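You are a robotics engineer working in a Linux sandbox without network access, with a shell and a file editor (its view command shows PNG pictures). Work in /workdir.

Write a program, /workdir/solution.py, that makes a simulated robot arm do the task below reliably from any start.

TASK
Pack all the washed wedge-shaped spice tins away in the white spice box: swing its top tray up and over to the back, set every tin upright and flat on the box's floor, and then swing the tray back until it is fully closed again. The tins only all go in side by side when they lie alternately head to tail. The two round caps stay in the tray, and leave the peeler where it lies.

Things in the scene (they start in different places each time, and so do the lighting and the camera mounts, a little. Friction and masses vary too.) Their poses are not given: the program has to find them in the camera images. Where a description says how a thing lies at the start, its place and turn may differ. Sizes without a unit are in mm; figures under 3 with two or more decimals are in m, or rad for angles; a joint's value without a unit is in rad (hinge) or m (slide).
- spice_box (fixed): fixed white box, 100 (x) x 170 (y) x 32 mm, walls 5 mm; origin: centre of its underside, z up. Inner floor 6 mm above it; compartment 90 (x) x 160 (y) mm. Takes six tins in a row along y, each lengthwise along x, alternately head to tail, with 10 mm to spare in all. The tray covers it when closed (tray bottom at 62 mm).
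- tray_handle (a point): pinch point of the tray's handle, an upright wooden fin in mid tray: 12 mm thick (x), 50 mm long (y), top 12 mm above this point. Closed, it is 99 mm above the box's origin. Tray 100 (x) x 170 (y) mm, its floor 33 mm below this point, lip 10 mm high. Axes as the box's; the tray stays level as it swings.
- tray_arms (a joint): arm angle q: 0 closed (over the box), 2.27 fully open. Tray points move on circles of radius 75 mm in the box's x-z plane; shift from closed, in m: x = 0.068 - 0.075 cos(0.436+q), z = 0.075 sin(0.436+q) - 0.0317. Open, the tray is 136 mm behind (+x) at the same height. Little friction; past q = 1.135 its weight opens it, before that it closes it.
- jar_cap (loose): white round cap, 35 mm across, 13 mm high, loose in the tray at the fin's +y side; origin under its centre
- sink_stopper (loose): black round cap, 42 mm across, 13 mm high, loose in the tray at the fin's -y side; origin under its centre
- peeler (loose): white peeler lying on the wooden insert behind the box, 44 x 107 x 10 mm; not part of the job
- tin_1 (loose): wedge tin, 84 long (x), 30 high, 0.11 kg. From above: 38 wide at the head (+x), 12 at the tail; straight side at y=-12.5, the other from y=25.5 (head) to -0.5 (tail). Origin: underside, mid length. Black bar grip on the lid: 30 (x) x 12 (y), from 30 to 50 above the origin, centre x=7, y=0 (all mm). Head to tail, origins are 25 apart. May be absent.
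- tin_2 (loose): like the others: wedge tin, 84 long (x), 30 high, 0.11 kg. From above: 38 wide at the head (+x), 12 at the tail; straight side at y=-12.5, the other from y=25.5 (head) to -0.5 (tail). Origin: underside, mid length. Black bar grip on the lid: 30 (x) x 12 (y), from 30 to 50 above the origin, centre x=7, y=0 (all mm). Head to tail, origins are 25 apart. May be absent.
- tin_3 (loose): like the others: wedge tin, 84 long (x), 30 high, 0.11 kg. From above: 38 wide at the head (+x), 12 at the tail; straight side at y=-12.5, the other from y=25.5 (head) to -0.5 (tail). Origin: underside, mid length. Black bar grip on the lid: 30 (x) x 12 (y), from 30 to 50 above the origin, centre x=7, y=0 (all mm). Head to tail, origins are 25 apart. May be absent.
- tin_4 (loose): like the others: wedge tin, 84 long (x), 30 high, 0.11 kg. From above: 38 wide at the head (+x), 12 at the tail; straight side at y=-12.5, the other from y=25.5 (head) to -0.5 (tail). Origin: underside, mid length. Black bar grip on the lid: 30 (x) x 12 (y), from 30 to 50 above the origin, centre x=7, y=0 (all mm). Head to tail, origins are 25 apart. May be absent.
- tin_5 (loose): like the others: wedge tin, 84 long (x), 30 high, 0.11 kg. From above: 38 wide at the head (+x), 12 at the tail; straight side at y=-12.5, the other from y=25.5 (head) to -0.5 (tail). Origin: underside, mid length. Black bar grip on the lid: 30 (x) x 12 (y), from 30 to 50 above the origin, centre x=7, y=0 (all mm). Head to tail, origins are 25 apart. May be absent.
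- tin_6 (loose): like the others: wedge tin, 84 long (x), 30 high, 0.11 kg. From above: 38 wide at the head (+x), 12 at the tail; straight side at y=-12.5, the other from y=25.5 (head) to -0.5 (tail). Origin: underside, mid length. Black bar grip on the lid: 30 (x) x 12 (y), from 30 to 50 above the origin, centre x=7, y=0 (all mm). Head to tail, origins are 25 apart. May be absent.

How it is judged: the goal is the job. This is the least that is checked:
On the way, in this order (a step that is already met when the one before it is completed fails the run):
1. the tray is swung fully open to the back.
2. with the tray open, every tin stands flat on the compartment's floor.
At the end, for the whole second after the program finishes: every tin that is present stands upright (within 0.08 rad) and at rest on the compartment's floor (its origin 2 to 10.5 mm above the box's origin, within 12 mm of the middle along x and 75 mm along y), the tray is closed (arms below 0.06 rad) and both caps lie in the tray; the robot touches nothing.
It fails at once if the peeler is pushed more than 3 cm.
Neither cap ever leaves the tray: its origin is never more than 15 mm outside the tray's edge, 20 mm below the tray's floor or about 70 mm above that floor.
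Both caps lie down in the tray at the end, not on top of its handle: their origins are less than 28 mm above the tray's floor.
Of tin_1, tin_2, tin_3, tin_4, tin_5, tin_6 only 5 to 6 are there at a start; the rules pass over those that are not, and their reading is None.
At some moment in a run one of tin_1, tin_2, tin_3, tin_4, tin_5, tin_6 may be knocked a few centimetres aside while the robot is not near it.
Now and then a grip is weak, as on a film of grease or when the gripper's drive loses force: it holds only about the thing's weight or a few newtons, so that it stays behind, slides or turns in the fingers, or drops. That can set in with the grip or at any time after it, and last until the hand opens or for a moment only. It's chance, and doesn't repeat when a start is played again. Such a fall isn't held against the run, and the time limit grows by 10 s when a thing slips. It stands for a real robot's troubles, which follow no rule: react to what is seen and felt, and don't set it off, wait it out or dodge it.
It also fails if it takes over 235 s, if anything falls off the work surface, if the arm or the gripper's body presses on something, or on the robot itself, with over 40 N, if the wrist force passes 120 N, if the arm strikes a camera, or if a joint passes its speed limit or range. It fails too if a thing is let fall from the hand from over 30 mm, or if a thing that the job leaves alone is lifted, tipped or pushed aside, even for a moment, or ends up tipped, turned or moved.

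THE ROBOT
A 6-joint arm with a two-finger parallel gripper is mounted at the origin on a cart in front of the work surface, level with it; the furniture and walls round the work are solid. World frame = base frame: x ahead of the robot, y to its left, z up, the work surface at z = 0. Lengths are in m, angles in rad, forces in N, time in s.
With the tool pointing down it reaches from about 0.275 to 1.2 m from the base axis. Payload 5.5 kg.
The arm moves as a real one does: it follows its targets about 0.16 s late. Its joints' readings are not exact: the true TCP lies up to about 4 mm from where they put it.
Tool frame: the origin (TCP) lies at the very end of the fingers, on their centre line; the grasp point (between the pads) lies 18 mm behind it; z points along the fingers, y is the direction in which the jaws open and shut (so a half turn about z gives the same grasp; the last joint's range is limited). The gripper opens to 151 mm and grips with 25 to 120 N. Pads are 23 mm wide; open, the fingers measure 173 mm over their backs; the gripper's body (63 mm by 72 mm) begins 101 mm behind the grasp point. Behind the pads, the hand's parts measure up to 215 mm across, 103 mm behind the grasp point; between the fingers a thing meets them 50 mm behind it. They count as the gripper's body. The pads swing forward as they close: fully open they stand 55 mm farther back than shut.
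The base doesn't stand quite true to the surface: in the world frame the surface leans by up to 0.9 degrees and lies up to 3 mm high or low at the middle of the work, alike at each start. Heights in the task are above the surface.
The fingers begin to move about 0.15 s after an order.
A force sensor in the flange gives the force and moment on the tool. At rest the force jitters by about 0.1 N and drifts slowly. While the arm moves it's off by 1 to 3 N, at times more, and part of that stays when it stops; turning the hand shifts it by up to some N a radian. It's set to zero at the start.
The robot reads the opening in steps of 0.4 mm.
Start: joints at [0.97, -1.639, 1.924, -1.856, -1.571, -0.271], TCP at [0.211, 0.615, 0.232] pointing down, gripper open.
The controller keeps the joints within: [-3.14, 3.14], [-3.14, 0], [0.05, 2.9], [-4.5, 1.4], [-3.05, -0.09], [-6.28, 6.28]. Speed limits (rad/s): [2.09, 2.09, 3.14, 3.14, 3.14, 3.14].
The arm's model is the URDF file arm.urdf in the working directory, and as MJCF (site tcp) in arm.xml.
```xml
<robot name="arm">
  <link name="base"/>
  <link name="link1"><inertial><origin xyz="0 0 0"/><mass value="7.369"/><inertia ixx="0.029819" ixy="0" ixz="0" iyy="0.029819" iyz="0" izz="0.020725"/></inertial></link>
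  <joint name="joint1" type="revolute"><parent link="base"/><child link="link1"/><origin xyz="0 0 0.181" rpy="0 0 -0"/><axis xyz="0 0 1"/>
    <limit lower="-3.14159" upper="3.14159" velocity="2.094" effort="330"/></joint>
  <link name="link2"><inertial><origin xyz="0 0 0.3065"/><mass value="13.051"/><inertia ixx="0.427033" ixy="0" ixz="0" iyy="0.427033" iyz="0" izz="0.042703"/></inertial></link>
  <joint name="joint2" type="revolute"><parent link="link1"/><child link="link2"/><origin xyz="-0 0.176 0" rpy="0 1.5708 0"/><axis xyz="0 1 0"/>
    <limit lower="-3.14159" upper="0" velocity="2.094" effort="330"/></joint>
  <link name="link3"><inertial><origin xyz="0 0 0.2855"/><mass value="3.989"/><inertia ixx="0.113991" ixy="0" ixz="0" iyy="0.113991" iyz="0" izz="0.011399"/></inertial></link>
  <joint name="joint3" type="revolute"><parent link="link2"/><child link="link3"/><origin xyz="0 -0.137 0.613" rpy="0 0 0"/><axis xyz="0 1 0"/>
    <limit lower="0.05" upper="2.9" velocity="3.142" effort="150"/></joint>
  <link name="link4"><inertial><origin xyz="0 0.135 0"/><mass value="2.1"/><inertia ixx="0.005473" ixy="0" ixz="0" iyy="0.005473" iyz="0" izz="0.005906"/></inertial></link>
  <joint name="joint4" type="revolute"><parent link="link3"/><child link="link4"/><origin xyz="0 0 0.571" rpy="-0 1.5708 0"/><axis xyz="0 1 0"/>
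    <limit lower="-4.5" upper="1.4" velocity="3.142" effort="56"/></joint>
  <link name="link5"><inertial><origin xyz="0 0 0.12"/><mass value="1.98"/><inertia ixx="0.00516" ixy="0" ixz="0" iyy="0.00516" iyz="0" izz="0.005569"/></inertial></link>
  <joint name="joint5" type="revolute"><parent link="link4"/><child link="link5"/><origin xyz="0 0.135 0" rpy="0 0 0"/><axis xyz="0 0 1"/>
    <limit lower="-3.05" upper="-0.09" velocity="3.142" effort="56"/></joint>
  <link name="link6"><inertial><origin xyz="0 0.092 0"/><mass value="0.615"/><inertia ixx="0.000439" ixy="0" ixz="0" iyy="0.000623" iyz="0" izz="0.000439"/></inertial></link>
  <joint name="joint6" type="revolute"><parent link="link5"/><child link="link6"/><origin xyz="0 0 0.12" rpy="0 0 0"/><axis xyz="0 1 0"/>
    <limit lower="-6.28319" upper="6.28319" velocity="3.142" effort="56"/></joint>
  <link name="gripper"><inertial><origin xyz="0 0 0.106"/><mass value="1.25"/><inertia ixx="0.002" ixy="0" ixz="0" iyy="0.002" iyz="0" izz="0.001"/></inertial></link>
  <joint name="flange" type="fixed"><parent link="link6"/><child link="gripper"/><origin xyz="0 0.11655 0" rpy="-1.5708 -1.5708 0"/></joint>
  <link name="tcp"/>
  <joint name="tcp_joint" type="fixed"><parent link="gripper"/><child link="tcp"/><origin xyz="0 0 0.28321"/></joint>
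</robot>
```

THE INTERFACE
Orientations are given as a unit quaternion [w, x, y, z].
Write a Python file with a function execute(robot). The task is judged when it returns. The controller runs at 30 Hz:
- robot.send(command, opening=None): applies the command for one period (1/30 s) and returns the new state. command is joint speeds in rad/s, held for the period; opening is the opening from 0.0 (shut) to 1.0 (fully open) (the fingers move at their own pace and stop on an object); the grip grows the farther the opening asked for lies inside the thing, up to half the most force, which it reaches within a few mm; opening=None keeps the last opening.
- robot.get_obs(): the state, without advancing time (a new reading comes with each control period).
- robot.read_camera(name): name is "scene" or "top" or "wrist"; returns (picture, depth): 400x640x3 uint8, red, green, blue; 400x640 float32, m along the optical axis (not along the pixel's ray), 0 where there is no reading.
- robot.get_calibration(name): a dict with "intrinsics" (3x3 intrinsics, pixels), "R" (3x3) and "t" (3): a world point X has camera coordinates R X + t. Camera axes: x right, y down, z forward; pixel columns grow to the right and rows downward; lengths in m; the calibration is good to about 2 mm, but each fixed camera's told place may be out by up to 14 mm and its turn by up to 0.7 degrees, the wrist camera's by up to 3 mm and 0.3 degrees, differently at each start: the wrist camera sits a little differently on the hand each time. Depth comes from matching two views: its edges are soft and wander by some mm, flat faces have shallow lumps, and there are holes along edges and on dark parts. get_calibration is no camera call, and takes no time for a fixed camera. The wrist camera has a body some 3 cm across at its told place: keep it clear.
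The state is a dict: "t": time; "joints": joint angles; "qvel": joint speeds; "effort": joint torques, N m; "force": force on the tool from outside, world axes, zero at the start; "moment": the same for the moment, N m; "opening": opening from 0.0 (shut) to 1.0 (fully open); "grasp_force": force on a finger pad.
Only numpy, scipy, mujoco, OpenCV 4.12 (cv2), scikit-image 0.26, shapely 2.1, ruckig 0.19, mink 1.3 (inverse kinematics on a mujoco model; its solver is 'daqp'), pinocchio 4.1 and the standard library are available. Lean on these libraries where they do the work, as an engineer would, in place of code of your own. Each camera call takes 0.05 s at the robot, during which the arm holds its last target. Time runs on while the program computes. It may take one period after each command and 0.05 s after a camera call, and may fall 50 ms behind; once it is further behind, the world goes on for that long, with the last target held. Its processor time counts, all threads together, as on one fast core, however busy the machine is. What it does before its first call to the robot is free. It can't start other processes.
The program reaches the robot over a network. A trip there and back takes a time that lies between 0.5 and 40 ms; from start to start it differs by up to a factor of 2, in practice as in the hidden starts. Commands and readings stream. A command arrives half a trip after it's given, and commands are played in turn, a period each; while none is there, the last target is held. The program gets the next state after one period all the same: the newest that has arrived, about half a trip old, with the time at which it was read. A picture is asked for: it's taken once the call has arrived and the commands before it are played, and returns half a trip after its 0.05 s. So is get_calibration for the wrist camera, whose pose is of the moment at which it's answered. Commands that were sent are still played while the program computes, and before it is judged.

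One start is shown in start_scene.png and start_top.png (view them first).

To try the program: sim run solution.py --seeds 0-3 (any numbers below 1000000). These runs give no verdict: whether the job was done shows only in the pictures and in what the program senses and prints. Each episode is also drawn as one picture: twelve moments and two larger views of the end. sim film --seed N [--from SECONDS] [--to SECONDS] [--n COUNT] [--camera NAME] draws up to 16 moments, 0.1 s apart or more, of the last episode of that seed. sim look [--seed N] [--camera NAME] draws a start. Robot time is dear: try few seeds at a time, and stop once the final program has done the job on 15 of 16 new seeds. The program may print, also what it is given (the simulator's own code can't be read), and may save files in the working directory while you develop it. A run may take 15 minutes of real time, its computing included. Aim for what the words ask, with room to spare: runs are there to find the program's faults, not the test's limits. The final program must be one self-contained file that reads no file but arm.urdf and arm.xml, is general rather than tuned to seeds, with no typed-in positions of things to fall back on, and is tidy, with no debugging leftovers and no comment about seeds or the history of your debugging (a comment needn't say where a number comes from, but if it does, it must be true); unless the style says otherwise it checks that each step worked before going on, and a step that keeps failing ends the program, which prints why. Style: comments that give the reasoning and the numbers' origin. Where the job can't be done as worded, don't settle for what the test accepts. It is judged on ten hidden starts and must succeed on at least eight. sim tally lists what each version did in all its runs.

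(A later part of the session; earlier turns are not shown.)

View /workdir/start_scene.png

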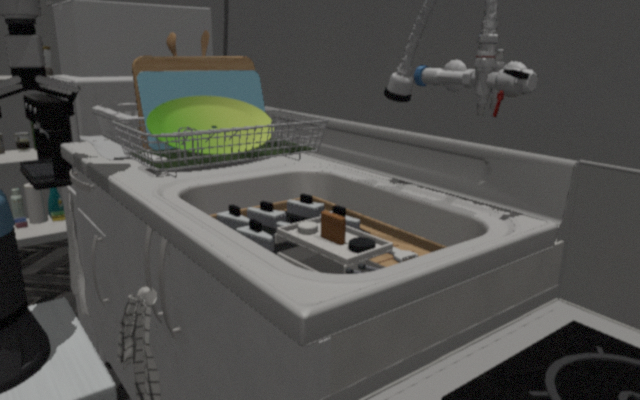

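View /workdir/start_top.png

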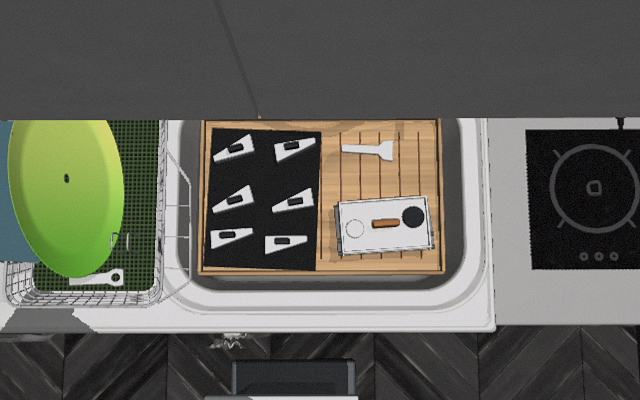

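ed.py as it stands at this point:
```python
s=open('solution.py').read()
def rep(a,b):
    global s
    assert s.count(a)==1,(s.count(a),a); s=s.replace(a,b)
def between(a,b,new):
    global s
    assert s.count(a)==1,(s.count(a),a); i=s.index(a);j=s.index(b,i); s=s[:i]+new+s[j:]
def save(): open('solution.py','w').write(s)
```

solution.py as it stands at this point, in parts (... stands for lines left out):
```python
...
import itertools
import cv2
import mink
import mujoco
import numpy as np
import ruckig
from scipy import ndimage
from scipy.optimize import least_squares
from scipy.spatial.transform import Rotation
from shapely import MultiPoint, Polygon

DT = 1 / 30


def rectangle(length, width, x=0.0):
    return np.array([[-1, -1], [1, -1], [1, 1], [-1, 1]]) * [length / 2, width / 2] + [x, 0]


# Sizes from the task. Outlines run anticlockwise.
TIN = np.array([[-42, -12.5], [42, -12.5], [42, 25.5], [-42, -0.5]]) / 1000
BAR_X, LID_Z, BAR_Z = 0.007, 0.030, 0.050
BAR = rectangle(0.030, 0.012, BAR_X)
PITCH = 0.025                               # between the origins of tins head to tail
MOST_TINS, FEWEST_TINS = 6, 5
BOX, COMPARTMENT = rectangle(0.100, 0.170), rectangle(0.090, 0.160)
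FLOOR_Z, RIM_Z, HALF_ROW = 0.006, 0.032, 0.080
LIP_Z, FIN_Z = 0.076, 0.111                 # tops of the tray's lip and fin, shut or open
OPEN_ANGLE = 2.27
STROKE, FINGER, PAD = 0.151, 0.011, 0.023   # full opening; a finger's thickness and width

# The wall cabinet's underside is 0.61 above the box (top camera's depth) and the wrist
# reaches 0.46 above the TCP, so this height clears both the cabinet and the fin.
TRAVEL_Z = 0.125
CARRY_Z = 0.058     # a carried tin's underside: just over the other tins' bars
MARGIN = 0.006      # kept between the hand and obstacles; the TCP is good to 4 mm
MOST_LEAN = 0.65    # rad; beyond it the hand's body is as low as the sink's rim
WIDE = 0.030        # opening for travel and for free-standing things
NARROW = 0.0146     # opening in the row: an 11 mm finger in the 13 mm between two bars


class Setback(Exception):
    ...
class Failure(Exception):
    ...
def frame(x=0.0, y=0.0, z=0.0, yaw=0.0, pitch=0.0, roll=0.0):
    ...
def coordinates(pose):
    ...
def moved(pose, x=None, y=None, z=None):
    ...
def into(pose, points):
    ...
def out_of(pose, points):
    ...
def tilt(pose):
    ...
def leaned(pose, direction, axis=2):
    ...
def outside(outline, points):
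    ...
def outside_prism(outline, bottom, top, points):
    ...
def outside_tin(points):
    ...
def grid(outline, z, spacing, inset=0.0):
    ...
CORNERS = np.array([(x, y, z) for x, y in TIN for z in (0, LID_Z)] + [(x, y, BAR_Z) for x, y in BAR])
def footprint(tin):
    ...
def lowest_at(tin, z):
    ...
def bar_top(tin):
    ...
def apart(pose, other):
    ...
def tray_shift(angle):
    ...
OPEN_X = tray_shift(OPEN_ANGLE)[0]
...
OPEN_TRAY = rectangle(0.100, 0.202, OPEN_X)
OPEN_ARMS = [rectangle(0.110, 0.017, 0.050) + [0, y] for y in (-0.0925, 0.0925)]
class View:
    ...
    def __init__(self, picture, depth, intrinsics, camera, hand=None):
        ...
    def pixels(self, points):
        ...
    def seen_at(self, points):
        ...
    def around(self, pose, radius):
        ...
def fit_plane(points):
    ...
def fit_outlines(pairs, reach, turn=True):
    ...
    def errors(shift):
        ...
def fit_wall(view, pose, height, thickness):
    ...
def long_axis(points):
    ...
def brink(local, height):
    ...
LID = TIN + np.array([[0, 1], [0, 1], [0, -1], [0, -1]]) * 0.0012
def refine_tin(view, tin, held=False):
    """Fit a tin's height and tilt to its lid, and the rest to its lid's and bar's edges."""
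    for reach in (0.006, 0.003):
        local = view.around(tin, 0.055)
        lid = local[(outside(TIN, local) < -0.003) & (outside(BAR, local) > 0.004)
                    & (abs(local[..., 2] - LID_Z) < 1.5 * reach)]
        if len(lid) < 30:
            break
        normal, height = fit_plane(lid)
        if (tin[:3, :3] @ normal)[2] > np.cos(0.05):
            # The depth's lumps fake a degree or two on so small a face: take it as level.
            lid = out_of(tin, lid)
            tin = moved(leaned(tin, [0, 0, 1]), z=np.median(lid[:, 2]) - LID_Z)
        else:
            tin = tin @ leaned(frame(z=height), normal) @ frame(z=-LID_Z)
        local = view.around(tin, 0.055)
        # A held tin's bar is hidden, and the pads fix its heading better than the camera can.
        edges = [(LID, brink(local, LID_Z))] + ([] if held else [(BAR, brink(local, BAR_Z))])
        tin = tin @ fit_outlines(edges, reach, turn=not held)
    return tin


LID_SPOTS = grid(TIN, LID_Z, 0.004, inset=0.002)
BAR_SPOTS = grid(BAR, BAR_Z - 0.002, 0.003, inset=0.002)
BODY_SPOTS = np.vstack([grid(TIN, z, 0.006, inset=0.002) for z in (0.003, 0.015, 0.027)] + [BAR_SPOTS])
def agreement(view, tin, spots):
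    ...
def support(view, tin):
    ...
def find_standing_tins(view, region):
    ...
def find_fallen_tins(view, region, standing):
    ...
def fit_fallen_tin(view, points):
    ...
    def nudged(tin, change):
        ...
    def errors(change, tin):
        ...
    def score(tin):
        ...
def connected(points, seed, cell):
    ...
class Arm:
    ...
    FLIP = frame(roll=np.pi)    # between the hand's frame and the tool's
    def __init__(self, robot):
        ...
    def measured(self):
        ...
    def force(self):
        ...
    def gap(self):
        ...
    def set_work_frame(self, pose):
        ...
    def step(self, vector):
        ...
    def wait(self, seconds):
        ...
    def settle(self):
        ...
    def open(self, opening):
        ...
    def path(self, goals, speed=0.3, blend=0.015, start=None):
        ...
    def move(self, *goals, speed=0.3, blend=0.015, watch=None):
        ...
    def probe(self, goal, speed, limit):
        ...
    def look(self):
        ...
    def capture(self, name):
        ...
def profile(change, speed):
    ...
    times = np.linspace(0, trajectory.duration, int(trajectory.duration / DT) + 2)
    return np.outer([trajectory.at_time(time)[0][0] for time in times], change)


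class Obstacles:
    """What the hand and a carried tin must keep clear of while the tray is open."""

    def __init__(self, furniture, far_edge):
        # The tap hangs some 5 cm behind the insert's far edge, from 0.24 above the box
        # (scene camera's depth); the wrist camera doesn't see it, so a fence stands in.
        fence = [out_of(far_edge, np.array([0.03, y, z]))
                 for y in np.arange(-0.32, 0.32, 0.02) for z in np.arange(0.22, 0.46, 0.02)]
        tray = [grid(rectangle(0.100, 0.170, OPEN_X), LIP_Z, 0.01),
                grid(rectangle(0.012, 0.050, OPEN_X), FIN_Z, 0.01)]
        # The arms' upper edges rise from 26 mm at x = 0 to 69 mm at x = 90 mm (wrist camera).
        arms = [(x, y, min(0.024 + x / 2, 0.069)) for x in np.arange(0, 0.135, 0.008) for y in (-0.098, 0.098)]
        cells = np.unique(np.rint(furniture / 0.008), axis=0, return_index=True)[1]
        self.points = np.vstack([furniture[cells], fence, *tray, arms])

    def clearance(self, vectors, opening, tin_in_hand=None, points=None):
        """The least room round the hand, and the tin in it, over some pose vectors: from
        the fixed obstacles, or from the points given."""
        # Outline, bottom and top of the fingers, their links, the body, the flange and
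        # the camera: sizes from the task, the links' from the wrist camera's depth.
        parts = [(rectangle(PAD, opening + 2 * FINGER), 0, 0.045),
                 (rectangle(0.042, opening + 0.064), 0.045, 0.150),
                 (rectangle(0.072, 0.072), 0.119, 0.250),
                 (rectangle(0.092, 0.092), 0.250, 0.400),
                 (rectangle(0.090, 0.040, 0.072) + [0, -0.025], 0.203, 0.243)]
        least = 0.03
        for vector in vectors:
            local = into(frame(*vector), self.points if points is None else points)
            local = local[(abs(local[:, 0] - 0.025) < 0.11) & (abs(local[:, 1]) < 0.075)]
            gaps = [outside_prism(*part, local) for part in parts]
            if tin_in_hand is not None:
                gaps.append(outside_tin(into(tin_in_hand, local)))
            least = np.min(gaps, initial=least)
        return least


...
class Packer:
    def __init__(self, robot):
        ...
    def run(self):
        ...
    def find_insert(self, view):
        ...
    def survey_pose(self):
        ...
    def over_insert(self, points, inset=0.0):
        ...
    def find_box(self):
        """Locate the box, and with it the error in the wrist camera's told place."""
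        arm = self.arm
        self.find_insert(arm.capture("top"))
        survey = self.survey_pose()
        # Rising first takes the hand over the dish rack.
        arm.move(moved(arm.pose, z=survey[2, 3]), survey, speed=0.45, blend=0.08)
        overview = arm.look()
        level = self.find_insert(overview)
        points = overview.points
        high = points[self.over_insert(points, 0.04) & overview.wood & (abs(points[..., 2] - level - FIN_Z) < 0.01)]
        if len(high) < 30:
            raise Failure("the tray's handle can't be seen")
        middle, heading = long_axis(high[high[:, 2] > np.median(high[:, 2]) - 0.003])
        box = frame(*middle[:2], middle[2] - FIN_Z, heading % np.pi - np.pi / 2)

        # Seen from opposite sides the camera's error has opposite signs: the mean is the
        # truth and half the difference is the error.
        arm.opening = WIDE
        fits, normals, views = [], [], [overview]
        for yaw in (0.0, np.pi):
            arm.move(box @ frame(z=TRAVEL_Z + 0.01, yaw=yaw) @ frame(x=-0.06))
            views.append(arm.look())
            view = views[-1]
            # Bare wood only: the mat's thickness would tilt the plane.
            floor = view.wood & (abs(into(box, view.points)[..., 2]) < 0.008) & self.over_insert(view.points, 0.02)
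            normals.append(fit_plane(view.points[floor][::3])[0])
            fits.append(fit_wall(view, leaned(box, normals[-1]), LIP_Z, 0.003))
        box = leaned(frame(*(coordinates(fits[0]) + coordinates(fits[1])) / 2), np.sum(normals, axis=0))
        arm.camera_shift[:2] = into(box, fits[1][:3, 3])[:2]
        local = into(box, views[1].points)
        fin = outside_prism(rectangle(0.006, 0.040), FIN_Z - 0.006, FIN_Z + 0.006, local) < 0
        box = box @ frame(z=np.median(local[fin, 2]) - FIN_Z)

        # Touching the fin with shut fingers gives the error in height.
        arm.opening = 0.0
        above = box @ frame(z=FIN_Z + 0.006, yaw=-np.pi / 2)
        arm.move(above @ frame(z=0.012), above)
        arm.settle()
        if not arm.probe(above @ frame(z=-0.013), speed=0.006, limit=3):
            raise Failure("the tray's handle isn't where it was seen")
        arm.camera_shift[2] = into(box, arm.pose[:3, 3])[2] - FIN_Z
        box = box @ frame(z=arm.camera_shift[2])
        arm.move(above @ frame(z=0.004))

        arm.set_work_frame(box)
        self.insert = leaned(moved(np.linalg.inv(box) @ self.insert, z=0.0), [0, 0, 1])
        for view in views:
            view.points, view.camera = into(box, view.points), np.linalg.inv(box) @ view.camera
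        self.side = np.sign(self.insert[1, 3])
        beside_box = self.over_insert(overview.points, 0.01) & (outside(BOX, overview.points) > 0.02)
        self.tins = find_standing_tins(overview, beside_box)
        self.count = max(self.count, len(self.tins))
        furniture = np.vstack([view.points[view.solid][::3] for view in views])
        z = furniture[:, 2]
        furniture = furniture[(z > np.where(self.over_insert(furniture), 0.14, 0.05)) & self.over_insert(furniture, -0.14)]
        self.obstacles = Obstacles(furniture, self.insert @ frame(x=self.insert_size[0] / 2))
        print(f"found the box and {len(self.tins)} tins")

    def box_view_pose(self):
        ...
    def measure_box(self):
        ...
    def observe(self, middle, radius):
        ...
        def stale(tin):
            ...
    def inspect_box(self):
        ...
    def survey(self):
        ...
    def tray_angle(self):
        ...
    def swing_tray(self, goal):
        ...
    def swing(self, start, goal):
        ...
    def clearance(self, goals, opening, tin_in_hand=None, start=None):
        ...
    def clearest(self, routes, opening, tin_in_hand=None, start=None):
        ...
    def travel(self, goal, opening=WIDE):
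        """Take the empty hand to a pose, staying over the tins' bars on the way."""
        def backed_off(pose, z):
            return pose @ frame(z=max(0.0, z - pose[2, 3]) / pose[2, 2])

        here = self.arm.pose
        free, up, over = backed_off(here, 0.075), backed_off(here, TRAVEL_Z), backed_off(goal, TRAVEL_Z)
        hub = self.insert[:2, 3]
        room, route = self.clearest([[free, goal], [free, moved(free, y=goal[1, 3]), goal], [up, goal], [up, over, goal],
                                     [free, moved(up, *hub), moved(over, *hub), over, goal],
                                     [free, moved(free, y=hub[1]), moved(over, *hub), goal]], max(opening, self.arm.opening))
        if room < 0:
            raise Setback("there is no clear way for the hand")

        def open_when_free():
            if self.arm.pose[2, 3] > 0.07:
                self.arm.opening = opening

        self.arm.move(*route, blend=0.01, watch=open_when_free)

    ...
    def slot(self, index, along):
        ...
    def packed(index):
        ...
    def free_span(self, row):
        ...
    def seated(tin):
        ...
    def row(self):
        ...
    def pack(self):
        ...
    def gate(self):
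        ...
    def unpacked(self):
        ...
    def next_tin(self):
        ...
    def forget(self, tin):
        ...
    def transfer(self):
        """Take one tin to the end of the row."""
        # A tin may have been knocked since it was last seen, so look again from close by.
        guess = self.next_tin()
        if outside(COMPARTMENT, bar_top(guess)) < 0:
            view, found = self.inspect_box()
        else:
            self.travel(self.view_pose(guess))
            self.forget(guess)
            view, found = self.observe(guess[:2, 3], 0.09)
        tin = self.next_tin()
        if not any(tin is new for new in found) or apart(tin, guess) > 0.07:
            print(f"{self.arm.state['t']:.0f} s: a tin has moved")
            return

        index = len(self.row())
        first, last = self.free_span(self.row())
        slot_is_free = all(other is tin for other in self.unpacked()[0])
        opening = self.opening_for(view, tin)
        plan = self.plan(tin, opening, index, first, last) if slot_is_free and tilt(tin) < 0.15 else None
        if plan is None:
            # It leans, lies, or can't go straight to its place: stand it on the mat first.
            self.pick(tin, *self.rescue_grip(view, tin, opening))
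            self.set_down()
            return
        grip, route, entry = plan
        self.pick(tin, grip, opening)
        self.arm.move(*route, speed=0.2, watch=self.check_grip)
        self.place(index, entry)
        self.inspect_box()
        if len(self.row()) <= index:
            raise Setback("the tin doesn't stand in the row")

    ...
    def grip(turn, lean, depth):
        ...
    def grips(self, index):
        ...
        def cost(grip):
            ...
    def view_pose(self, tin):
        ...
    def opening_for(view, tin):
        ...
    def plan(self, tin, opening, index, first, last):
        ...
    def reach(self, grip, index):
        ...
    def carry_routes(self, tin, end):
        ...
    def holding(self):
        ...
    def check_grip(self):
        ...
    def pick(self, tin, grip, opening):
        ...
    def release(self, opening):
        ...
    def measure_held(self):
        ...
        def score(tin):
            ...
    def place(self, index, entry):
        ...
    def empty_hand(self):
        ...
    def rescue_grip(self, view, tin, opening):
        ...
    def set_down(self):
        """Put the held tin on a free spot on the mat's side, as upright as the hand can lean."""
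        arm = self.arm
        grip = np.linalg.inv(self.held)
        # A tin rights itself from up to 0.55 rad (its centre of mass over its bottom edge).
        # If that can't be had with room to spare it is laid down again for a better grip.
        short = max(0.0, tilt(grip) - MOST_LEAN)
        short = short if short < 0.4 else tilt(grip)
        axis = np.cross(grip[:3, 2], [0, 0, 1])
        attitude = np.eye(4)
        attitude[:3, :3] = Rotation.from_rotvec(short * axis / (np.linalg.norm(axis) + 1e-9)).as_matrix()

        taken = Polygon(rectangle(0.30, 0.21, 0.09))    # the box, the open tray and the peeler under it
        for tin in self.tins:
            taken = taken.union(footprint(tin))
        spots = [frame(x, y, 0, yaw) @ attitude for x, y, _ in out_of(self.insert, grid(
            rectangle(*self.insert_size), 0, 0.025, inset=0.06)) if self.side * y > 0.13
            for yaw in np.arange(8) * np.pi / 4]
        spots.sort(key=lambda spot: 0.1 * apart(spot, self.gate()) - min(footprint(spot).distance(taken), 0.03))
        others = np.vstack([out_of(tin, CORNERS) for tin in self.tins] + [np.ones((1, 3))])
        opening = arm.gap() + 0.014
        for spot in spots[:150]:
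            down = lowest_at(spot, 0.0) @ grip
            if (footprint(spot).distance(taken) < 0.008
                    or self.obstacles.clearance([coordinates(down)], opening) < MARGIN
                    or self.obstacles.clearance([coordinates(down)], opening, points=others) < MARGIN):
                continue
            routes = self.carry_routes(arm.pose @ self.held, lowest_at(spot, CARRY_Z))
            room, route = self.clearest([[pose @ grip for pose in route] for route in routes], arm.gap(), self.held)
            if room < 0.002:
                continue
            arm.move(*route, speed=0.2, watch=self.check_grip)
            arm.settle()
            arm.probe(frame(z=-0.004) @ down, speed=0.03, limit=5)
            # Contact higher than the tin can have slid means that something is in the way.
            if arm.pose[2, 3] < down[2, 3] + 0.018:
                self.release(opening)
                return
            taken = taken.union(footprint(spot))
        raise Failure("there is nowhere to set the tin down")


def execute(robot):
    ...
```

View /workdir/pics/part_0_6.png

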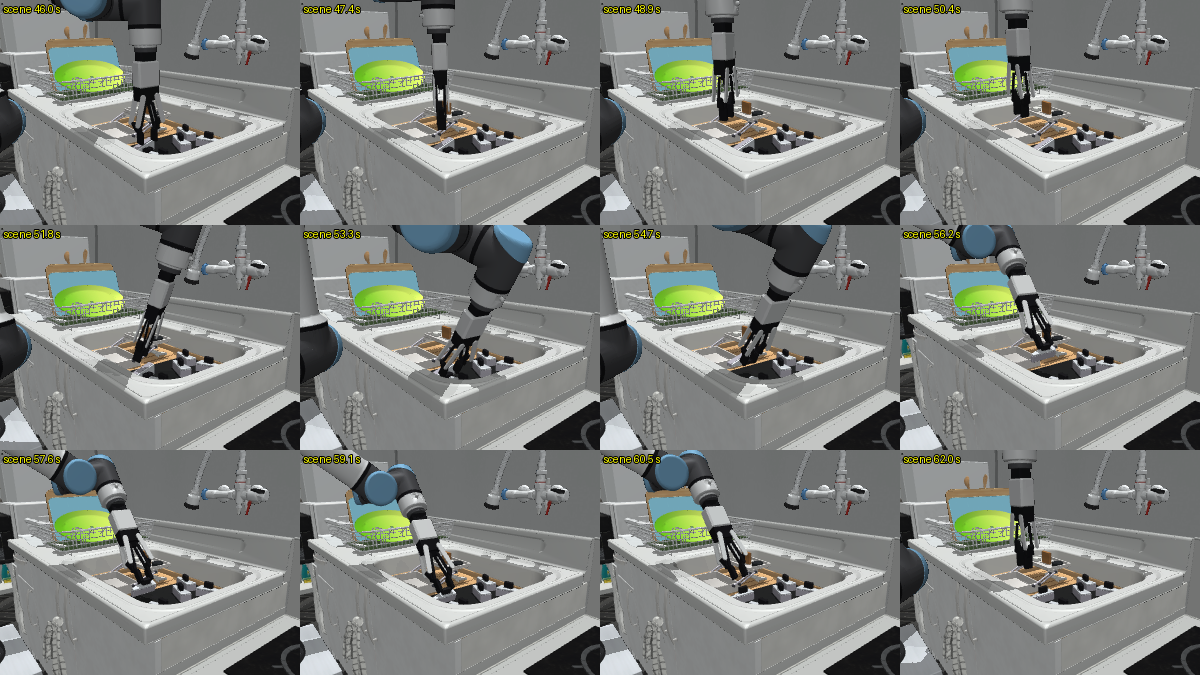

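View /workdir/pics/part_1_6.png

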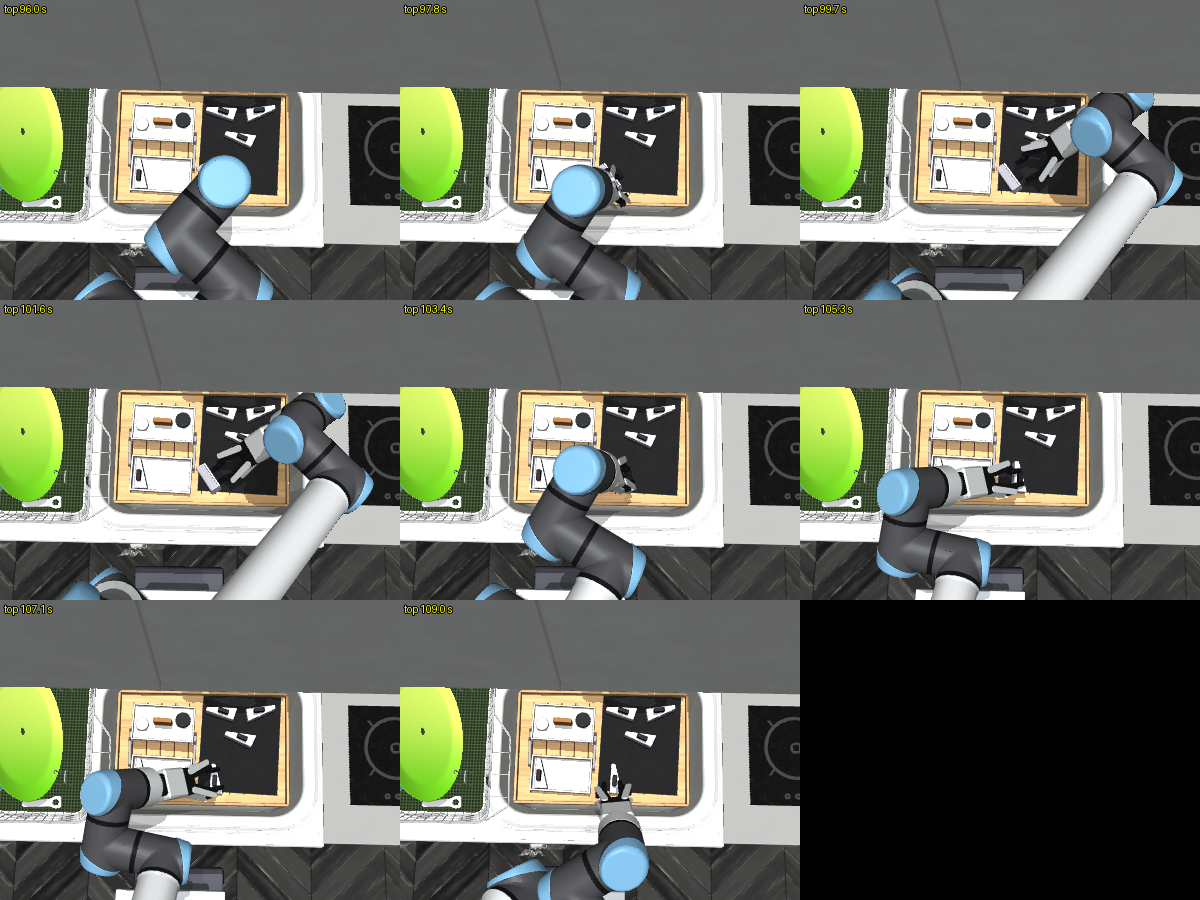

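```bash
cd /workdir; python3 - <<'E'
from ed import *
rep('''    def __init__(self, furniture, far_edge):
''','''    def __init__(self, furniture, insert, insert_size):
        far_edge = insert @ frame(x=insert_size[0] / 2)
        # A leaning hand swings the wrist out. It may go 0.1 m past the insert's sides and
        # front, where there is only air, but not past its far edge towards the tap.
        self.wrist_frame = insert
        self.wrist_zone = rectangle(insert_size[0] + 0.1, insert_size[1] + 0.2, -0.05)
''')
rep("Obstacles(furniture, self.insert @ frame(x=self.insert_size[0] / 2))","Obstacles(furniture, self.insert, self.insert_size)")
rep('''            local = into(frame(*vector), self.points if points is None else points)
''','''            hand = frame(*vector)
            wrist = into(self.wrist_frame, out_of(hand, np.array([0, 0, 0.4])))     # 0.4 m: arm.xml
            least = min(least, -outside(self.wrist_zone, wrist))
            local = into(hand, self.points if points is None else points)
''')
between('''        hub = self.insert[:2, 3]''','''        if room < 0:''','''        hub = self.insert[:2, 3]
        routes = [[free, goal],
                  [free, moved(free, y=goal[1, 3]), goal],
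                  [up, over, goal],
                  [up, leaned(up, UP), leaned(over, UP), over, goal],
                  [free, moved(up, *hub), moved(over, *hub), over, goal],
                  [free, moved(free, y=hub[1]), moved(over, *hub), goal]]
        room, route = self.clearest(routes, max(opening, self.arm.opening))
''')
import ed
ed.s=ed.s.replace("[0, 0, 1])","UP)").replace("DT = 1 / 30\n","DT = 1 / 30\nUP = np.array([0.0, 0.0, 1.0])\n").replace("speed=0.2, watch","speed=CARRY_SPEED, watch")
rep("MARGIN = 0.006 ","CARRY_SPEED = 0.15  # a tin dropped sideways at over about 0.25 m/s can roll over its edge\nMARGIN = 0.006 ")
save()
E
sed -n '/^class Packer/,$p' solution.py
```

```text
class Packer:
    def __init__(self, robot):
        self.arm = Arm(robot)
        self.insert = None      # the middle of the wooden insert, turned like the robot's base
        self.insert_size = None
        self.obstacles = None
        self.side = None        # +1 or -1: the side of the box, along y, on which the mat lies
        self.tins = []          # every tin's pose as last seen
        self.count = FEWEST_TINS    # how many there are at least
        self.held = None        # the pose, in the hand's frame, of the tin that was gripped

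    def run(self):
        self.find_box()
        self.swing_tray(OPEN_ANGLE)
        self.measure_box()
        self.pack()
        self.swing_tray(0.0)
        print(f"done: {len(self.tins)} tins packed and the tray shut at {self.arm.state['t']:.0f} s")

    # ---- finding things

    def find_insert(self, view):
        """The insert is the largest level patch of wood, rim included. Returns its height."""
        wood = ndimage.binary_opening(view.wood) & np.isfinite(view.points[..., 2])
        if wood.sum() < 2000:
            raise Failure("the wooden insert can't be seen")
        level = np.median(view.points[wood, 2])
        wood &= abs(view.points[..., 2] - level - 0.007) < 0.02
        patches = ndimage.label(cv2.dilate(wood.astype(np.uint8), np.ones((9, 9))))[0]
        points = view.points[wood & (patches == np.bincount(patches[wood]).argmax())]
        low, high = np.percentile(points, [0.5, 99.5], axis=0)
        self.insert, self.insert_size = frame(*(low + high)[:2] / 2, level), (high - low)[:2]
        return level

    def survey_pose(self):
        """High in front of the cabinet, leaning so that the camera takes in the whole insert."""
        return self.insert @ frame(0.03 - self.insert_size[0] / 2, 0, 0.35, pitch=-0.29)

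    def over_insert(self, points, inset=0.0):
        return outside(rectangle(*self.insert_size), into(self.insert, points)) < -inset

    def find_box(self):
        """Locate the box, and with it the error in the wrist camera's told place."""
        arm = self.arm
        self.find_insert(arm.capture("top"))
        survey = self.survey_pose()
        # Rising first takes the hand over the dish rack.
        arm.move(moved(arm.pose, z=survey[2, 3]), survey, speed=0.45, blend=0.08)
        overview = arm.look()
        level = self.find_insert(overview)
        points = overview.points
        high = points[self.over_insert(points, 0.04) & overview.wood & (abs(points[..., 2] - level - FIN_Z) < 0.01)]
        if len(high) < 30:
            raise Failure("the tray's handle can't be seen")
        middle, heading = long_axis(high[high[:, 2] > np.median(high[:, 2]) - 0.003])
        box = frame(*middle[:2], middle[2] - FIN_Z, heading % np.pi - np.pi / 2)

        # Seen from opposite sides the camera's error has opposite signs: the mean is the
        # truth and half the difference is the error.
        arm.opening = WIDE
        fits, normals, views = [], [], [overview]
        for yaw in (0.0, np.pi):
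            arm.move(box @ frame(z=TRAVEL_Z + 0.01, yaw=yaw) @ frame(x=-0.06))
            views.append(arm.look())
            view = views[-1]
            # Bare wood only: the mat's thickness would tilt the plane.
            floor = view.wood & (abs(into(box, view.points)[..., 2]) < 0.008) & self.over_insert(view.points, 0.02)
            normals.append(fit_plane(view.points[floor][::3])[0])
            fits.append(fit_wall(view, leaned(box, normals[-1]), LIP_Z, 0.003))
        box = leaned(frame(*(coordinates(fits[0]) + coordinates(fits[1])) / 2), np.sum(normals, axis=0))
        arm.camera_shift[:2] = into(box, fits[1][:3, 3])[:2]
        local = into(box, views[1].points)
        fin = outside_prism(rectangle(0.006, 0.040), FIN_Z - 0.006, FIN_Z + 0.006, local) < 0
        box = box @ frame(z=np.median(local[fin, 2]) - FIN_Z)

        # Touching the fin with shut fingers gives the error in height.
        arm.opening = 0.0
        above = box @ frame(z=FIN_Z + 0.006, yaw=-np.pi / 2)
        arm.move(above @ frame(z=0.012), above)
        arm.settle()
        if not arm.probe(above @ frame(z=-0.013), speed=0.006, limit=3):
            raise Failure("the tray's handle isn't where it was seen")
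        arm.camera_shift[2] = into(box, arm.pose[:3, 3])[2] - FIN_Z
        box = box @ frame(z=arm.camera_shift[2])
        arm.move(above @ frame(z=0.004))

        arm.set_work_frame(box)
        self.insert = leaned(moved(np.linalg.inv(box) @ self.insert, z=0.0), UP)
        for view in views:
            view.points, view.camera = into(box, view.points), np.linalg.inv(box) @ view.camera
        self.side = np.sign(self.insert[1, 3])
        beside_box = self.over_insert(overview.points, 0.01) & (outside(BOX, overview.points) > 0.02)
        self.tins = find_standing_tins(overview, beside_box)
        self.count = max(self.count, len(self.tins))
        furniture = np.vstack([view.points[view.solid][::3] for view in views])
        z = furniture[:, 2]
        furniture = furniture[(z > np.where(self.over_insert(furniture), 0.14, 0.05)) & self.over_insert(furniture, -0.14)]
        self.obstacles = Obstacles(furniture, self.insert, self.insert_size)
        print(f"found the box and {len(self.tins)} tins")

    def box_view_pose(self):
        return frame(0.035, 0, TRAVEL_Z, np.pi)

    def measure_box(self):
        """Take the work frame from the box's own rim, seen from the side on which the
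        camera is when a tin goes in, so that what error is left in its place cancels."""
        self.arm.move(self.box_view_pose())
        self.arm.set_work_frame(fit_wall(self.arm.look(), np.eye(4), RIM_Z, 0.005))

    def observe(self, middle, radius):
        """Look for tins within a radius of a point and bring the list of them up to date."""
        view = self.arm.look()
        points = view.points
        region = self.over_insert(points, 0.005) & (points[..., 2] < 0.12)
        region &= np.linalg.norm(points[..., :2] - middle, axis=-1) < radius
        for outline in (OPEN_TRAY, *OPEN_ARMS):
            region &= (outside(outline, points) > 0.002) | (points[..., 2] > LIP_Z + 0.04)
        found = find_standing_tins(view, region)
        # The insert's own rim is 20 mm high and lies within 15 mm of its edge.
        found += find_fallen_tins(view, region & self.over_insert(points, 0.018), found)

        def stale(tin):
            top = bar_top(tin)
            nothing_there = (view.seen_at(out_of(tin, BAR_SPOTS))[:, 2] < 0.012).all() and top[2] > 0.04
            return nothing_there or any(np.linalg.norm(top - bar_top(new)) < 0.018 for new in found)

        self.tins = found + [tin for tin in self.tins if not stale(tin)]
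        return view, found

    def inspect_box(self):
        self.travel(self.box_view_pose())
        self.tins = [tin for tin in self.tins if outside(BOX, bar_top(tin)) > 0]
        return self.observe(np.zeros(2), 0.13)

    def survey(self):
        """Look over the whole insert for tins."""
        # The wrist can only rise once it is out from under the cabinet.
        foot = self.insert @ frame(0.05 - self.insert_size[0] / 2, 0, TRAVEL_Z + 0.02, -np.pi / 2)
        self.travel(foot)
        self.arm.opening = STROKE
        self.arm.move(self.survey_pose())
        self.observe(self.insert[:2, 3], 0.4)
        self.arm.opening = WIDE
        self.arm.move(foot)

    # ---- the tray

    def tray_angle(self):
        """Back off from the fin and read the arms' angle from where its top is."""
        arm = self.arm
        arm.move(moved(arm.pose, z=max(TRAVEL_Z, arm.pose[2, 3])),
                 frame(arm.pose[0, 3], 0.035, TRAVEL_Z, -np.pi / 2))
        view = arm.look()
        zone = outside_prism(rectangle(0.18, 0.03, OPEN_X / 2), FIN_Z - 0.01, FIN_Z + 0.05, view.points) < 0
        fin = view.points[zone & view.solid]
        if len(fin) < 30:
            raise Setback("the tray's handle can't be seen")
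        x, _, z = np.median(fin[fin[:, 2] > np.percentile(fin[:, 2], 90) - 0.003], axis=0)
        angles = np.linspace(0, OPEN_ANGLE, 228)
        return min(angles, key=lambda angle: np.linalg.norm(tray_shift(angle) - [x, 0, z - FIN_Z]))

    def swing_tray(self, goal):
        angle = OPEN_ANGLE - goal
        for _ in range(4):
            try:
                self.swing(angle, goal)
            except Setback as setback:
                print(f"swinging the tray: {setback}")
            self.arm.open(WIDE)
            angle = self.tray_angle()
            if abs(angle - goal) < 0.035:
                return
            print(f"the tray's arms stand at {angle:.2f} rad instead of {goal:.2f}")
        raise Failure("the tray can't be swung to its stop")

    def swing(self, start, goal):
        """Pinch the fin and lead it round its circle, giving way to any other force."""
        arm = self.arm
        # The pads' middle is on the pinch point with the TCP 30 mm below the fin's top;
        # 3 mm less leaves room over the caps.
        shut = frame(z=FIN_Z - 0.027, yaw=-np.pi / 2)
        pinch = frame(*tray_shift(start)) @ shut
        arm.opening = WIDE
        arm.move(moved(arm.pose, z=max(TRAVEL_Z, arm.pose[2, 3])), pinch @ frame(z=0.04), blend=0.005)
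        arm.move(pinch, speed=0.08)
        arm.settle()
        rest = arm.force()
        arm.open(0.0095)    # 2.5 mm inside the fin: a grip of some 30 N, which can still slide
        if arm.state["grasp_force"] < 12:
            raise Setback("no firm grip on the fin")
        give = np.zeros(3)
        end = goal + 0.01 * np.sign(start - goal)       # its weight takes the tray the last 0.7 mm
        for share in profile(np.array([0.075 * abs(end - start), 0, 0, 0, 0, 0]), 0.035)[:, 0]:
            angle = start + np.sign(end - start) * share / 0.075
            force = arm.force() - rest
            if np.linalg.norm(force) > 30:
                raise Setback("the tray jams")
            if arm.state["grasp_force"] < 0.3 and arm.gap() < 0.0102:
                raise Setback("the fin slipped out")
            tangent = np.array([np.sin(0.436 + angle), 0, np.cos(0.436 + angle)])
            force -= tangent * (force @ tangent)
            # The first 4 N are the tray's weight and the sensor's error. Against the arm's
            # 14 N/mm (measured) and its lag, 0.1 mm/s per N is well damped.
            give += force * max(0.0, 1 - 4 / (np.linalg.norm(force) + 1e-6)) * 1e-4 * DT
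            arm.step(coordinates(frame(*tray_shift(angle) + give) @ shut))
        arm.settle()

    # ---- moving among the obstacles

    def clearance(self, goals, opening, tin_in_hand=None, start=None):
        path = self.arm.path(goals, start=start)
        way = np.cumsum(np.linalg.norm(np.diff(path, axis=0, prepend=path[:1]) * [1, 1, 1, 0.1, 0.1, 0.1], axis=1))
        every_12_mm = np.unique(way // 0.012, return_index=True)[1]
        return self.obstacles.clearance(path[[*every_12_mm[1:], -1]], opening, tin_in_hand)

    def clearest(self, routes, opening, tin_in_hand=None, start=None):
        """The first route that keeps the margin or else the roomiest, and its clearance."""
        best = (-np.inf, None)
        for route in routes:
            room = self.clearance(route, opening, tin_in_hand, start)
            best = max(best, (room, route), key=lambda option: option[0])
            if room >= MARGIN:
                break
        return best

    def travel(self, goal, opening=WIDE):
        """Take the empty hand to a pose, staying over the tins' bars on the way."""
        def backed_off(pose, z):
            return pose @ frame(z=max(0.0, z - pose[2, 3]) / pose[2, 2])

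        here = self.arm.pose
        free, up, over = backed_off(here, 0.075), backed_off(here, TRAVEL_Z), backed_off(goal, TRAVEL_Z)
        hub = self.insert[:2, 3]
        routes = [[free, goal],
                  [free, moved(free, y=goal[1, 3]), goal],
                  [up, over, goal],
                  [up, leaned(up, UP), leaned(over, UP), over, goal],
                  [free, moved(up, *hub), moved(over, *hub), over, goal],
                  [free, moved(free, y=hub[1]), moved(over, *hub), goal]]
        room, route = self.clearest(routes, max(opening, self.arm.opening))
        if room < 0:
            raise Setback("there is no clear way for the hand")

        def open_when_free():
            if self.arm.pose[2, 3] > 0.07:
                self.arm.opening = opening

        self.arm.move(*route, blend=0.01, watch=open_when_free)

    # ---- the row in the box

    def slot(self, index, along):
        """A tin in the row. `along` runs towards the mat's side. The first has its
        straight side to the end wall, and each next one is turned by half a turn."""
        yaw = np.pi * (index + (self.side < 0))
        return frame(0, self.side * along, FLOOR_Z, yaw)

    @staticmethod
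    def packed(index):
        """Where along the row a tin is when there are no gaps before it."""
        return -HALF_ROW + PITCH * (index + 0.5)

    def free_span(self, row):
        """Between which places along the row the next tin fits."""
        index = len(row)
        last = HALF_ROW - (-TIN[:, 1].min() if index % 2 else TIN[:, 1].max())
        first = self.packed(index)
        if row:
            first = max(first, self.side * row[-1][1, 3] + PITCH - 0.003)
            while footprint(self.slot(index, first)).intersects(footprint(row[-1])):
                first += 0.0005
        return first, last

    @staticmethod
    def seated(tin):
        return (tilt(tin) < 0.06 and abs(tin[2, 3] - FLOOR_Z) < 0.003
                and abs(tin[0, 3]) < 0.010 and abs(tin[1, 3]) < 0.073)

    def row(self):
        """The tins that stand as they should, from the far end on. A gap before one is
        no fault as long as the next tin, which will close it, can still go in."""
        row = []
        for tin in sorted(filter(self.seated, self.tins), key=lambda tin: self.side * tin[1, 3]):
            first, last = self.free_span(row + [tin])
            full = len(row) + 1 >= max(len(self.tins), self.count)
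            if tin[:3, 0] @ self.slot(len(row), 0)[:3, 0] < np.cos(0.15) or (last - first < 0.005 and not full):
                break
            row.append(tin)
        return row

    # ---- the tins

    def pack(self):
        searched = upset = False
        for _ in range(3 * MOST_TINS + 2):      # leaves two more tries a tin
            try:
                if upset:       # whatever went wrong with a tin in the hand may have changed the row
                    self.inspect_box()
                    upset = False
                seated = sum(map(self.seated, self.tins))
                if seated == MOST_TINS or (searched and seated == len(self.tins) >= self.count):
                    return
                if seated < len(self.tins):
                    searched = False
                    self.transfer()
                elif searched:
                    raise Failure(f"only {seated} of {self.count} tins can be found")
< truncated lines 308-327 >
... not any(tin is placed for placed in row):
                (astray if footprint(tin).intersects(Polygon(BOX)) else others).append(tin)
        return astray, others

    def next_tin(self):
        """What is astray comes first, from the top; then the tin nearest the gate, so that
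        none is carried over another."""
        astray, others = self.unpacked()
        if astray:
            return max(astray, key=lambda tin: tin[2, 3] + 0.1 * self.side * tin[1, 3])
        return min(others, key=lambda tin: apart(tin, self.gate()), default=None)

    def forget(self, tin):
        self.tins = [other for other in self.tins if other is not tin]

    def transfer(self):
        """Take one tin to the end of the row."""
        # A tin may have been knocked since it was last seen, so look again from close by.
        guess = self.next_tin()
        if outside(COMPARTMENT, bar_top(guess)) < 0:
            view, found = self.inspect_box()
        else:
            self.travel(self.view_pose(guess))
            self.forget(guess)
            view, found = self.observe(guess[:2, 3], 0.09)
        tin = self.next_tin()
        if not any(tin is new for new in found) or apart(tin, guess) > 0.07:
            print(f"{self.arm.state['t']:.0f} s: a tin has moved")
            return

        index = len(self.row())
        first, last = self.free_span(self.row())
        slot_is_free = all(other is tin for other in self.unpacked()[0])
        opening = self.opening_for(view, tin)
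        plan = self.plan(tin, opening, index, first, last) if slot_is_free and tilt(tin) < 0.15 else None
        if plan is None:
            # It leans, lies, or can't go straight to its place: stand it on the mat first.
            self.pick(tin, *self.rescue_grip(view, tin, opening))
            self.set_down()
            return
        grip, route, entry = plan
        self.pick(tin, grip, opening)
        self.arm.move(*route, speed=CARRY_SPEED, watch=self.check_grip)
        self.place(index, entry)
        self.inspect_box()
        if len(self.row()) <= index:
            raise Setback("the tin doesn't stand in the row")

    @staticmethod
    def grip(turn, lean, depth):
        """A hand pose in the tin's frame: turned about the bar, leaning along the pads' faces,
        with the fingertips `depth` past the point leaned about and 2 mm over the lid."""
        height = LID_Z + 0.002 + PAD / 2 * abs(np.sin(lean)) + depth * np.cos(lean)
        return frame(BAR_X, 0, height, turn) @ frame(pitch=lean) @ frame(z=-depth)

    def grips(self, index):
        """Grips across the bar, which centre the tin and square it up, best first: upright
        unless the hand must lean away from the dish rack, and with the camera ending up on
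        the robot's side of the box, from where the box was measured."""
        def cost(grip):
            return tilt(grip) + 0.4 * ((self.slot(index, 0) @ grip)[0, 0] > 0)

        return sorted((self.grip(turn, lean, 0.008) for turn in (0.0, np.pi)
                       for lean in np.linspace(-0.45, 0.45, 7)), key=cost)

    def view_pose(self, tin):
        """A free pose with the tin in front of the fingers, turned for the grip if possible."""
        heading = coordinates(tin @ self.grips(len(self.row()))[0])[3]
        for yaw, ahead, aside in itertools.product((heading, np.pi, heading + np.pi, 0.0), (0.055, 0.03), (0, 0.06, -0.06)):
            pose = frame(*tin[:2, 3], TRAVEL_Z, yaw) @ frame(-ahead, aside)
            if self.obstacles.clearance([coordinates(pose)], WIDE) > 2 * MARGIN:
                return pose
        raise Failure("a tin lies where the hand can't look at it")

    @staticmethod
    def opening_for(view, tin):
        """How far the jaws may open across a tin's bar, given what stands beside it."""
        local = into(tin, view.points[view.solid])
        beside = local[(abs(local[:, 0] - BAR_X) < 0.016) & (abs(local[:, 1]) > 0.012)
                       & (abs(local[:, 2] - BAR_Z) < 0.014)]
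        nearest = np.sort(np.r_[abs(beside[:, 1]), [1.0] * 10])[9]      # the tenth, to skip strays
        return np.clip(2 * (nearest - FINGER - 0.002), NARROW, WIDE)

    def plan(self, tin, opening, index, first, last):
        """A grip, a route to the box and a place along the row to go in at, or None."""
        most_room, best = 0.002, None
        for grip in self.grips(index):
            room = self.obstacles.clearance([coordinates(tin @ grip @ frame(z=z)) for z in (0, 0.03)], opening)
            if room <= most_room:
                continue
            # Go in with up to 6 mm of play, or farther back if the hand can't get that close.
            entry = max(min(first + 0.006, (first + last) / 2), self.reach(grip, index) + 0.002)
            if entry > last - 0.002:
                continue
            hover = moved(self.slot(index, entry), z=CARRY_Z)
            routes = [[pose @ grip for pose in route] for route in self.carry_routes(tin, hover)]
            on_the_way, route = self.clearest(routes, 0.012, np.linalg.inv(grip), tin @ grip)
            if min(room, on_the_way) > most_room:
                most_room, best = min(room, on_the_way), (grip, route, entry)
            if most_room >= MARGIN:
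                break
        return best

    def reach(self, grip, index):
        """How far towards its packed place the hand can take a tin: the dish rack's handle
        overhangs one end of the sink. Tins left short are pushed home by the next ones."""
        along = self.packed(index) - 0.0015
        while along < HALF_ROW and self.obstacles.clearance(
                [coordinates(moved(self.slot(index, along), z=z) @ grip) for z in (FLOOR_Z, CARRY_Z)], NARROW) < MARGIN:
            along += 0.003
        return along

    def carry_routes(self, tin, end):
        """Lists of tin poses that lead to a pose at carrying height. They go low, so that a
        tin that drops lands on its foot, and round the open tray rather than over it."""
        lifted = lowest_at(tin, CARRY_Z)
        if max(outside(BOX, tin[:3, 3]), outside(BOX, end[:3, 3])) < 0:
            return [[lifted, end]]
        gate_x, gate_y = self.gate()[:2, 3]
        gate = moved(end, gate_x, gate_y)
        clear = self.side * max(self.side * tin[1, 3], 0.165)
        routes = [[lifted, gate, end],
                  [lifted, moved(lifted, gate_x, gate_y), gate, end],
                  [lifted, moved(lifted, y=clear), moved(gate, y=clear), end]]
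        if outside(BOX, tin[:3, 3]) > 0.03:     # draw it out from under the tray's edge first
            low = frame(z=0.004) @ tin
            routes.append([low, moved(low, y=clear), moved(lifted, y=clear), moved(gate, y=clear), end])
        return routes

    def holding(self):
        # The pads give: the 12 mm bar reads as 7 mm, or 5 mm when it has slid to their tips.
        return self.arm.gap() > 0.002

    def check_grip(self):
        if not self.holding():
            raise Setback("the tin slipped out of the fingers")

    def pick(self, tin, grip, opening):
        arm = self.arm
        self.travel(tin @ grip @ frame(z=0.028), opening)
        arm.opening = opening
        arm.settle()
        if arm.probe(tin @ grip, speed=0.04, limit=8):
            raise Setback("the fingers came down on something")
        arm.open(0.0)
        gap, force = arm.gap(), arm.state["grasp_force"]
        if not self.holding() or gap > opening - 0.003 or force < 20:
            arm.open(opening)
            raise Setback(f"no firm grip on the bar ({gap * 1000:.0f} mm, {force:.0f} N)")
        self.forget(tin)
        self.held = np.linalg.inv(grip)

    def release(self, opening):
        """Let go, note where the tin should now be, and draw the fingers off its bar."""
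        arm = self.arm
        self.tins.append(arm.pose @ self.held)
        self.held = None
        arm.open(opening)
        arm.move(arm.pose @ frame(z=0.024), speed=0.08)

    def measure_held(self):
        """See where the tin sits in the fingers now: it may have slid or turned on the pads."""
        view = self.arm.look()
        hand = self.arm.pose
        bar = frame(BAR_X, 0, BAR_Z - 0.008)

        def score(tin):
            there, through, visible = agreement(view, tin, LID_SPOTS)
            return (there - through) / max(visible, 0.2)    # the fingers hide over half the lid

        guesses = [hand @ self.held @ frame(z=-sunk) @ bar @ frame(pitch=pitch) @ np.linalg.inv(bar)
                   for sunk in (0, 0.004, 0.008, 0.012) for pitch in sorted(np.arange(-0.5, 0.51, 0.1), key=abs)]
        tin = refine_tin(view, max(guesses, key=score), held=True)
        self.check_grip()
        if score(tin) < 0.5:
            raise Setback("the tin in the hand can't be made out")
        self.held = leaned(np.linalg.inv(hand) @ tin, self.held[:3, 1], axis=1)

    def place(self, index, entry):
        """From above the row's end: lower the tin, slide it home and let go."""
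        arm = self.arm
        slot = self.slot(index, entry)
        for _ in range(2):
            self.measure_held()
            grip = np.linalg.inv(self.held)
            if self.obstacles.clearance([coordinates(slot @ grip)], NARROW) < 0.002:
                raise Setback("the tin has turned too far in the fingers")
            # Line up, then feel the way down to just above the floor.
            arm.move(moved(slot, z=CARRY_Z) @ grip, speed=0.1, watch=self.check_grip)
            arm.settle()
            blocked = arm.probe(slot @ frame(z=0.0015) @ grip, speed=0.03, limit=6)
            self.check_grip()
            if not blocked or (arm.pose @ self.held)[2, 3] < FLOOR_Z + 0.004:
                break
            arm.move(moved(slot, z=CARRY_Z) @ grip, speed=0.1, watch=self.check_grip)
        else:
            raise Setback("the tin doesn't go in")

        if index < MOST_TINS - 1:
            # Slide up to the row and push it home: briskly, then slowly for the last 4.5 mm.
            # Four tins drag with under 5 N, so a force above that means a closed row.
            home = self.reach(grip, index)
            for along, speed, limit in ((home + 0.0045, 0.025, 10), (home, 0.006, 6)):
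                goal = moved(arm.pose, y=(self.slot(index, along) @ grip)[1, 3])
                if along < entry and arm.probe(goal, speed, limit):
                    arm.move(frame(y=self.side * 0.0008) @ arm.pose)    # room for the finger to open
                    arm.settle()
                    break
        arm.probe(frame(z=-0.0035) @ arm.pose, speed=0.008, limit=3)
        self.release(NARROW)

    # ---- putting things right

    def empty_hand(self):
        """After a setback: set down the tin that is still held, or note where it was lost."""
        if self.holding() and self.held is not None:
            try:
                self.set_down()
            except Setback as setback:
                if self.holding() and self.held is not None:
                    raise Failure(f"a tin can't be set down: {setback}") from setback
        if self.held is not None:
            self.tins.append(moved(self.arm.measured() @ self.held, z=0.0))
            self.held = None

    def rescue_grip(self, view, tin, opening):
        """A grip and an opening for a tin in any pose. If the bar's sides are out of reach
        its ends are used, leaning as far towards the tin's own up as the hand can."""
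        options = sorted(((grip, opening) for grip in self.grips(0)), key=lambda option: tilt(tin @ option[0]))
        level = np.clip(np.arctan(-tin[2, 0] / (tin[2, 1] + 1e-9)), -0.35, 0.35)    # keeps the jaws level
        for lean, turn in itertools.product(sorted(np.linspace(-1.6, 1.6, 33), key=abs), (-np.pi / 2, np.pi / 2)):
            options.append((self.grip(level + turn, lean, 0.003), 0.044))
        around = view.points[view.solid]
        around = around[abs(outside_tin(into(tin, around)) - 0.06) < 0.055]     # all but the tin itself
        for grip, opening in options:
            poses = [coordinates(tin @ grip @ frame(z=z)) for z in (0, 0.03)]
            if (tilt(tin @ grip) < MOST_LEAN and self.obstacles.clearance(poses, opening) > MARGIN
                    and (opening <= WIDE and tilt(tin) < 0.15
                         or self.obstacles.clearance(poses, opening, points=around) > 0)):
                return grip, opening
        raise Failure("a tin lies where the hand can't take it")

    def set_down(self):
        """Put the held tin on a free spot on the mat's side, as upright as the hand can lean."""
        arm = self.arm
        grip = np.linalg.inv(self.held)
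        # A tin rights itself from up to 0.55 rad (its centre of mass over its bottom edge).
        # If that can't be had with room to spare it is laid down again for a better grip.
        short = max(0.0, tilt(grip) - MOST_LEAN)
        short = short if short < 0.4 else tilt(grip)
        axis = np.cross(grip[:3, 2], UP)
        attitude = np.eye(4)
        attitude[:3, :3] = Rotation.from_rotvec(short * axis / (np.linalg.norm(axis) + 1e-9)).as_matrix()

        taken = Polygon(rectangle(0.30, 0.21, 0.09))    # the box, the open tray and the peeler under it
        for tin in self.tins:
            taken = taken.union(footprint(tin))
        spots = [frame(x, y, 0, yaw) @ attitude for x, y, _ in out_of(self.insert, grid(
            rectangle(*self.insert_size), 0, 0.025, inset=0.06)) if self.side * y > 0.13
            for yaw in np.arange(8) * np.pi / 4]
        spots.sort(key=lambda spot: 0.1 * apart(spot, self.gate()) - min(footprint(spot).distance(taken), 0.03))
        others = np.vstack([out_of(tin, CORNERS) for tin in self.tins] + [np.ones((1, 3))])
        opening = arm.gap() + 0.014
        for spot in spots[:150]:
            down = lowest_at(spot, 0.0) @ grip
            if (footprint(spot).distance(taken) < 0.008
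                    or self.obstacles.clearance([coordinates(down)], opening) < MARGIN
                    or self.obstacles.clearance([coordinates(down)], opening, points=others) < MARGIN):
                continue
            routes = self.carry_routes(arm.pose @ self.held, lowest_at(spot, CARRY_Z))
            room, route = self.clearest([[pose @ grip for pose in route] for route in routes], arm.gap(), self.held)
            if room < 0.002:
                continue
            arm.move(*route, speed=CARRY_SPEED, watch=self.check_grip)
            arm.settle()
            arm.probe(frame(z=-0.004) @ down, speed=0.03, limit=5)
            # Contact higher than the tin can have slid means that something is in the way.
            if arm.pose[2, 3] < down[2, 3] + 0.018:
                self.release(opening)
                return
            taken = taken.union(footprint(spot))
        raise Failure("there is nowhere to set the tin down")


def execute(robot):
    try:
        Packer(robot).run()
    except (Failure, Setback) as failure:
        print(f"stopped: {failure}")
```

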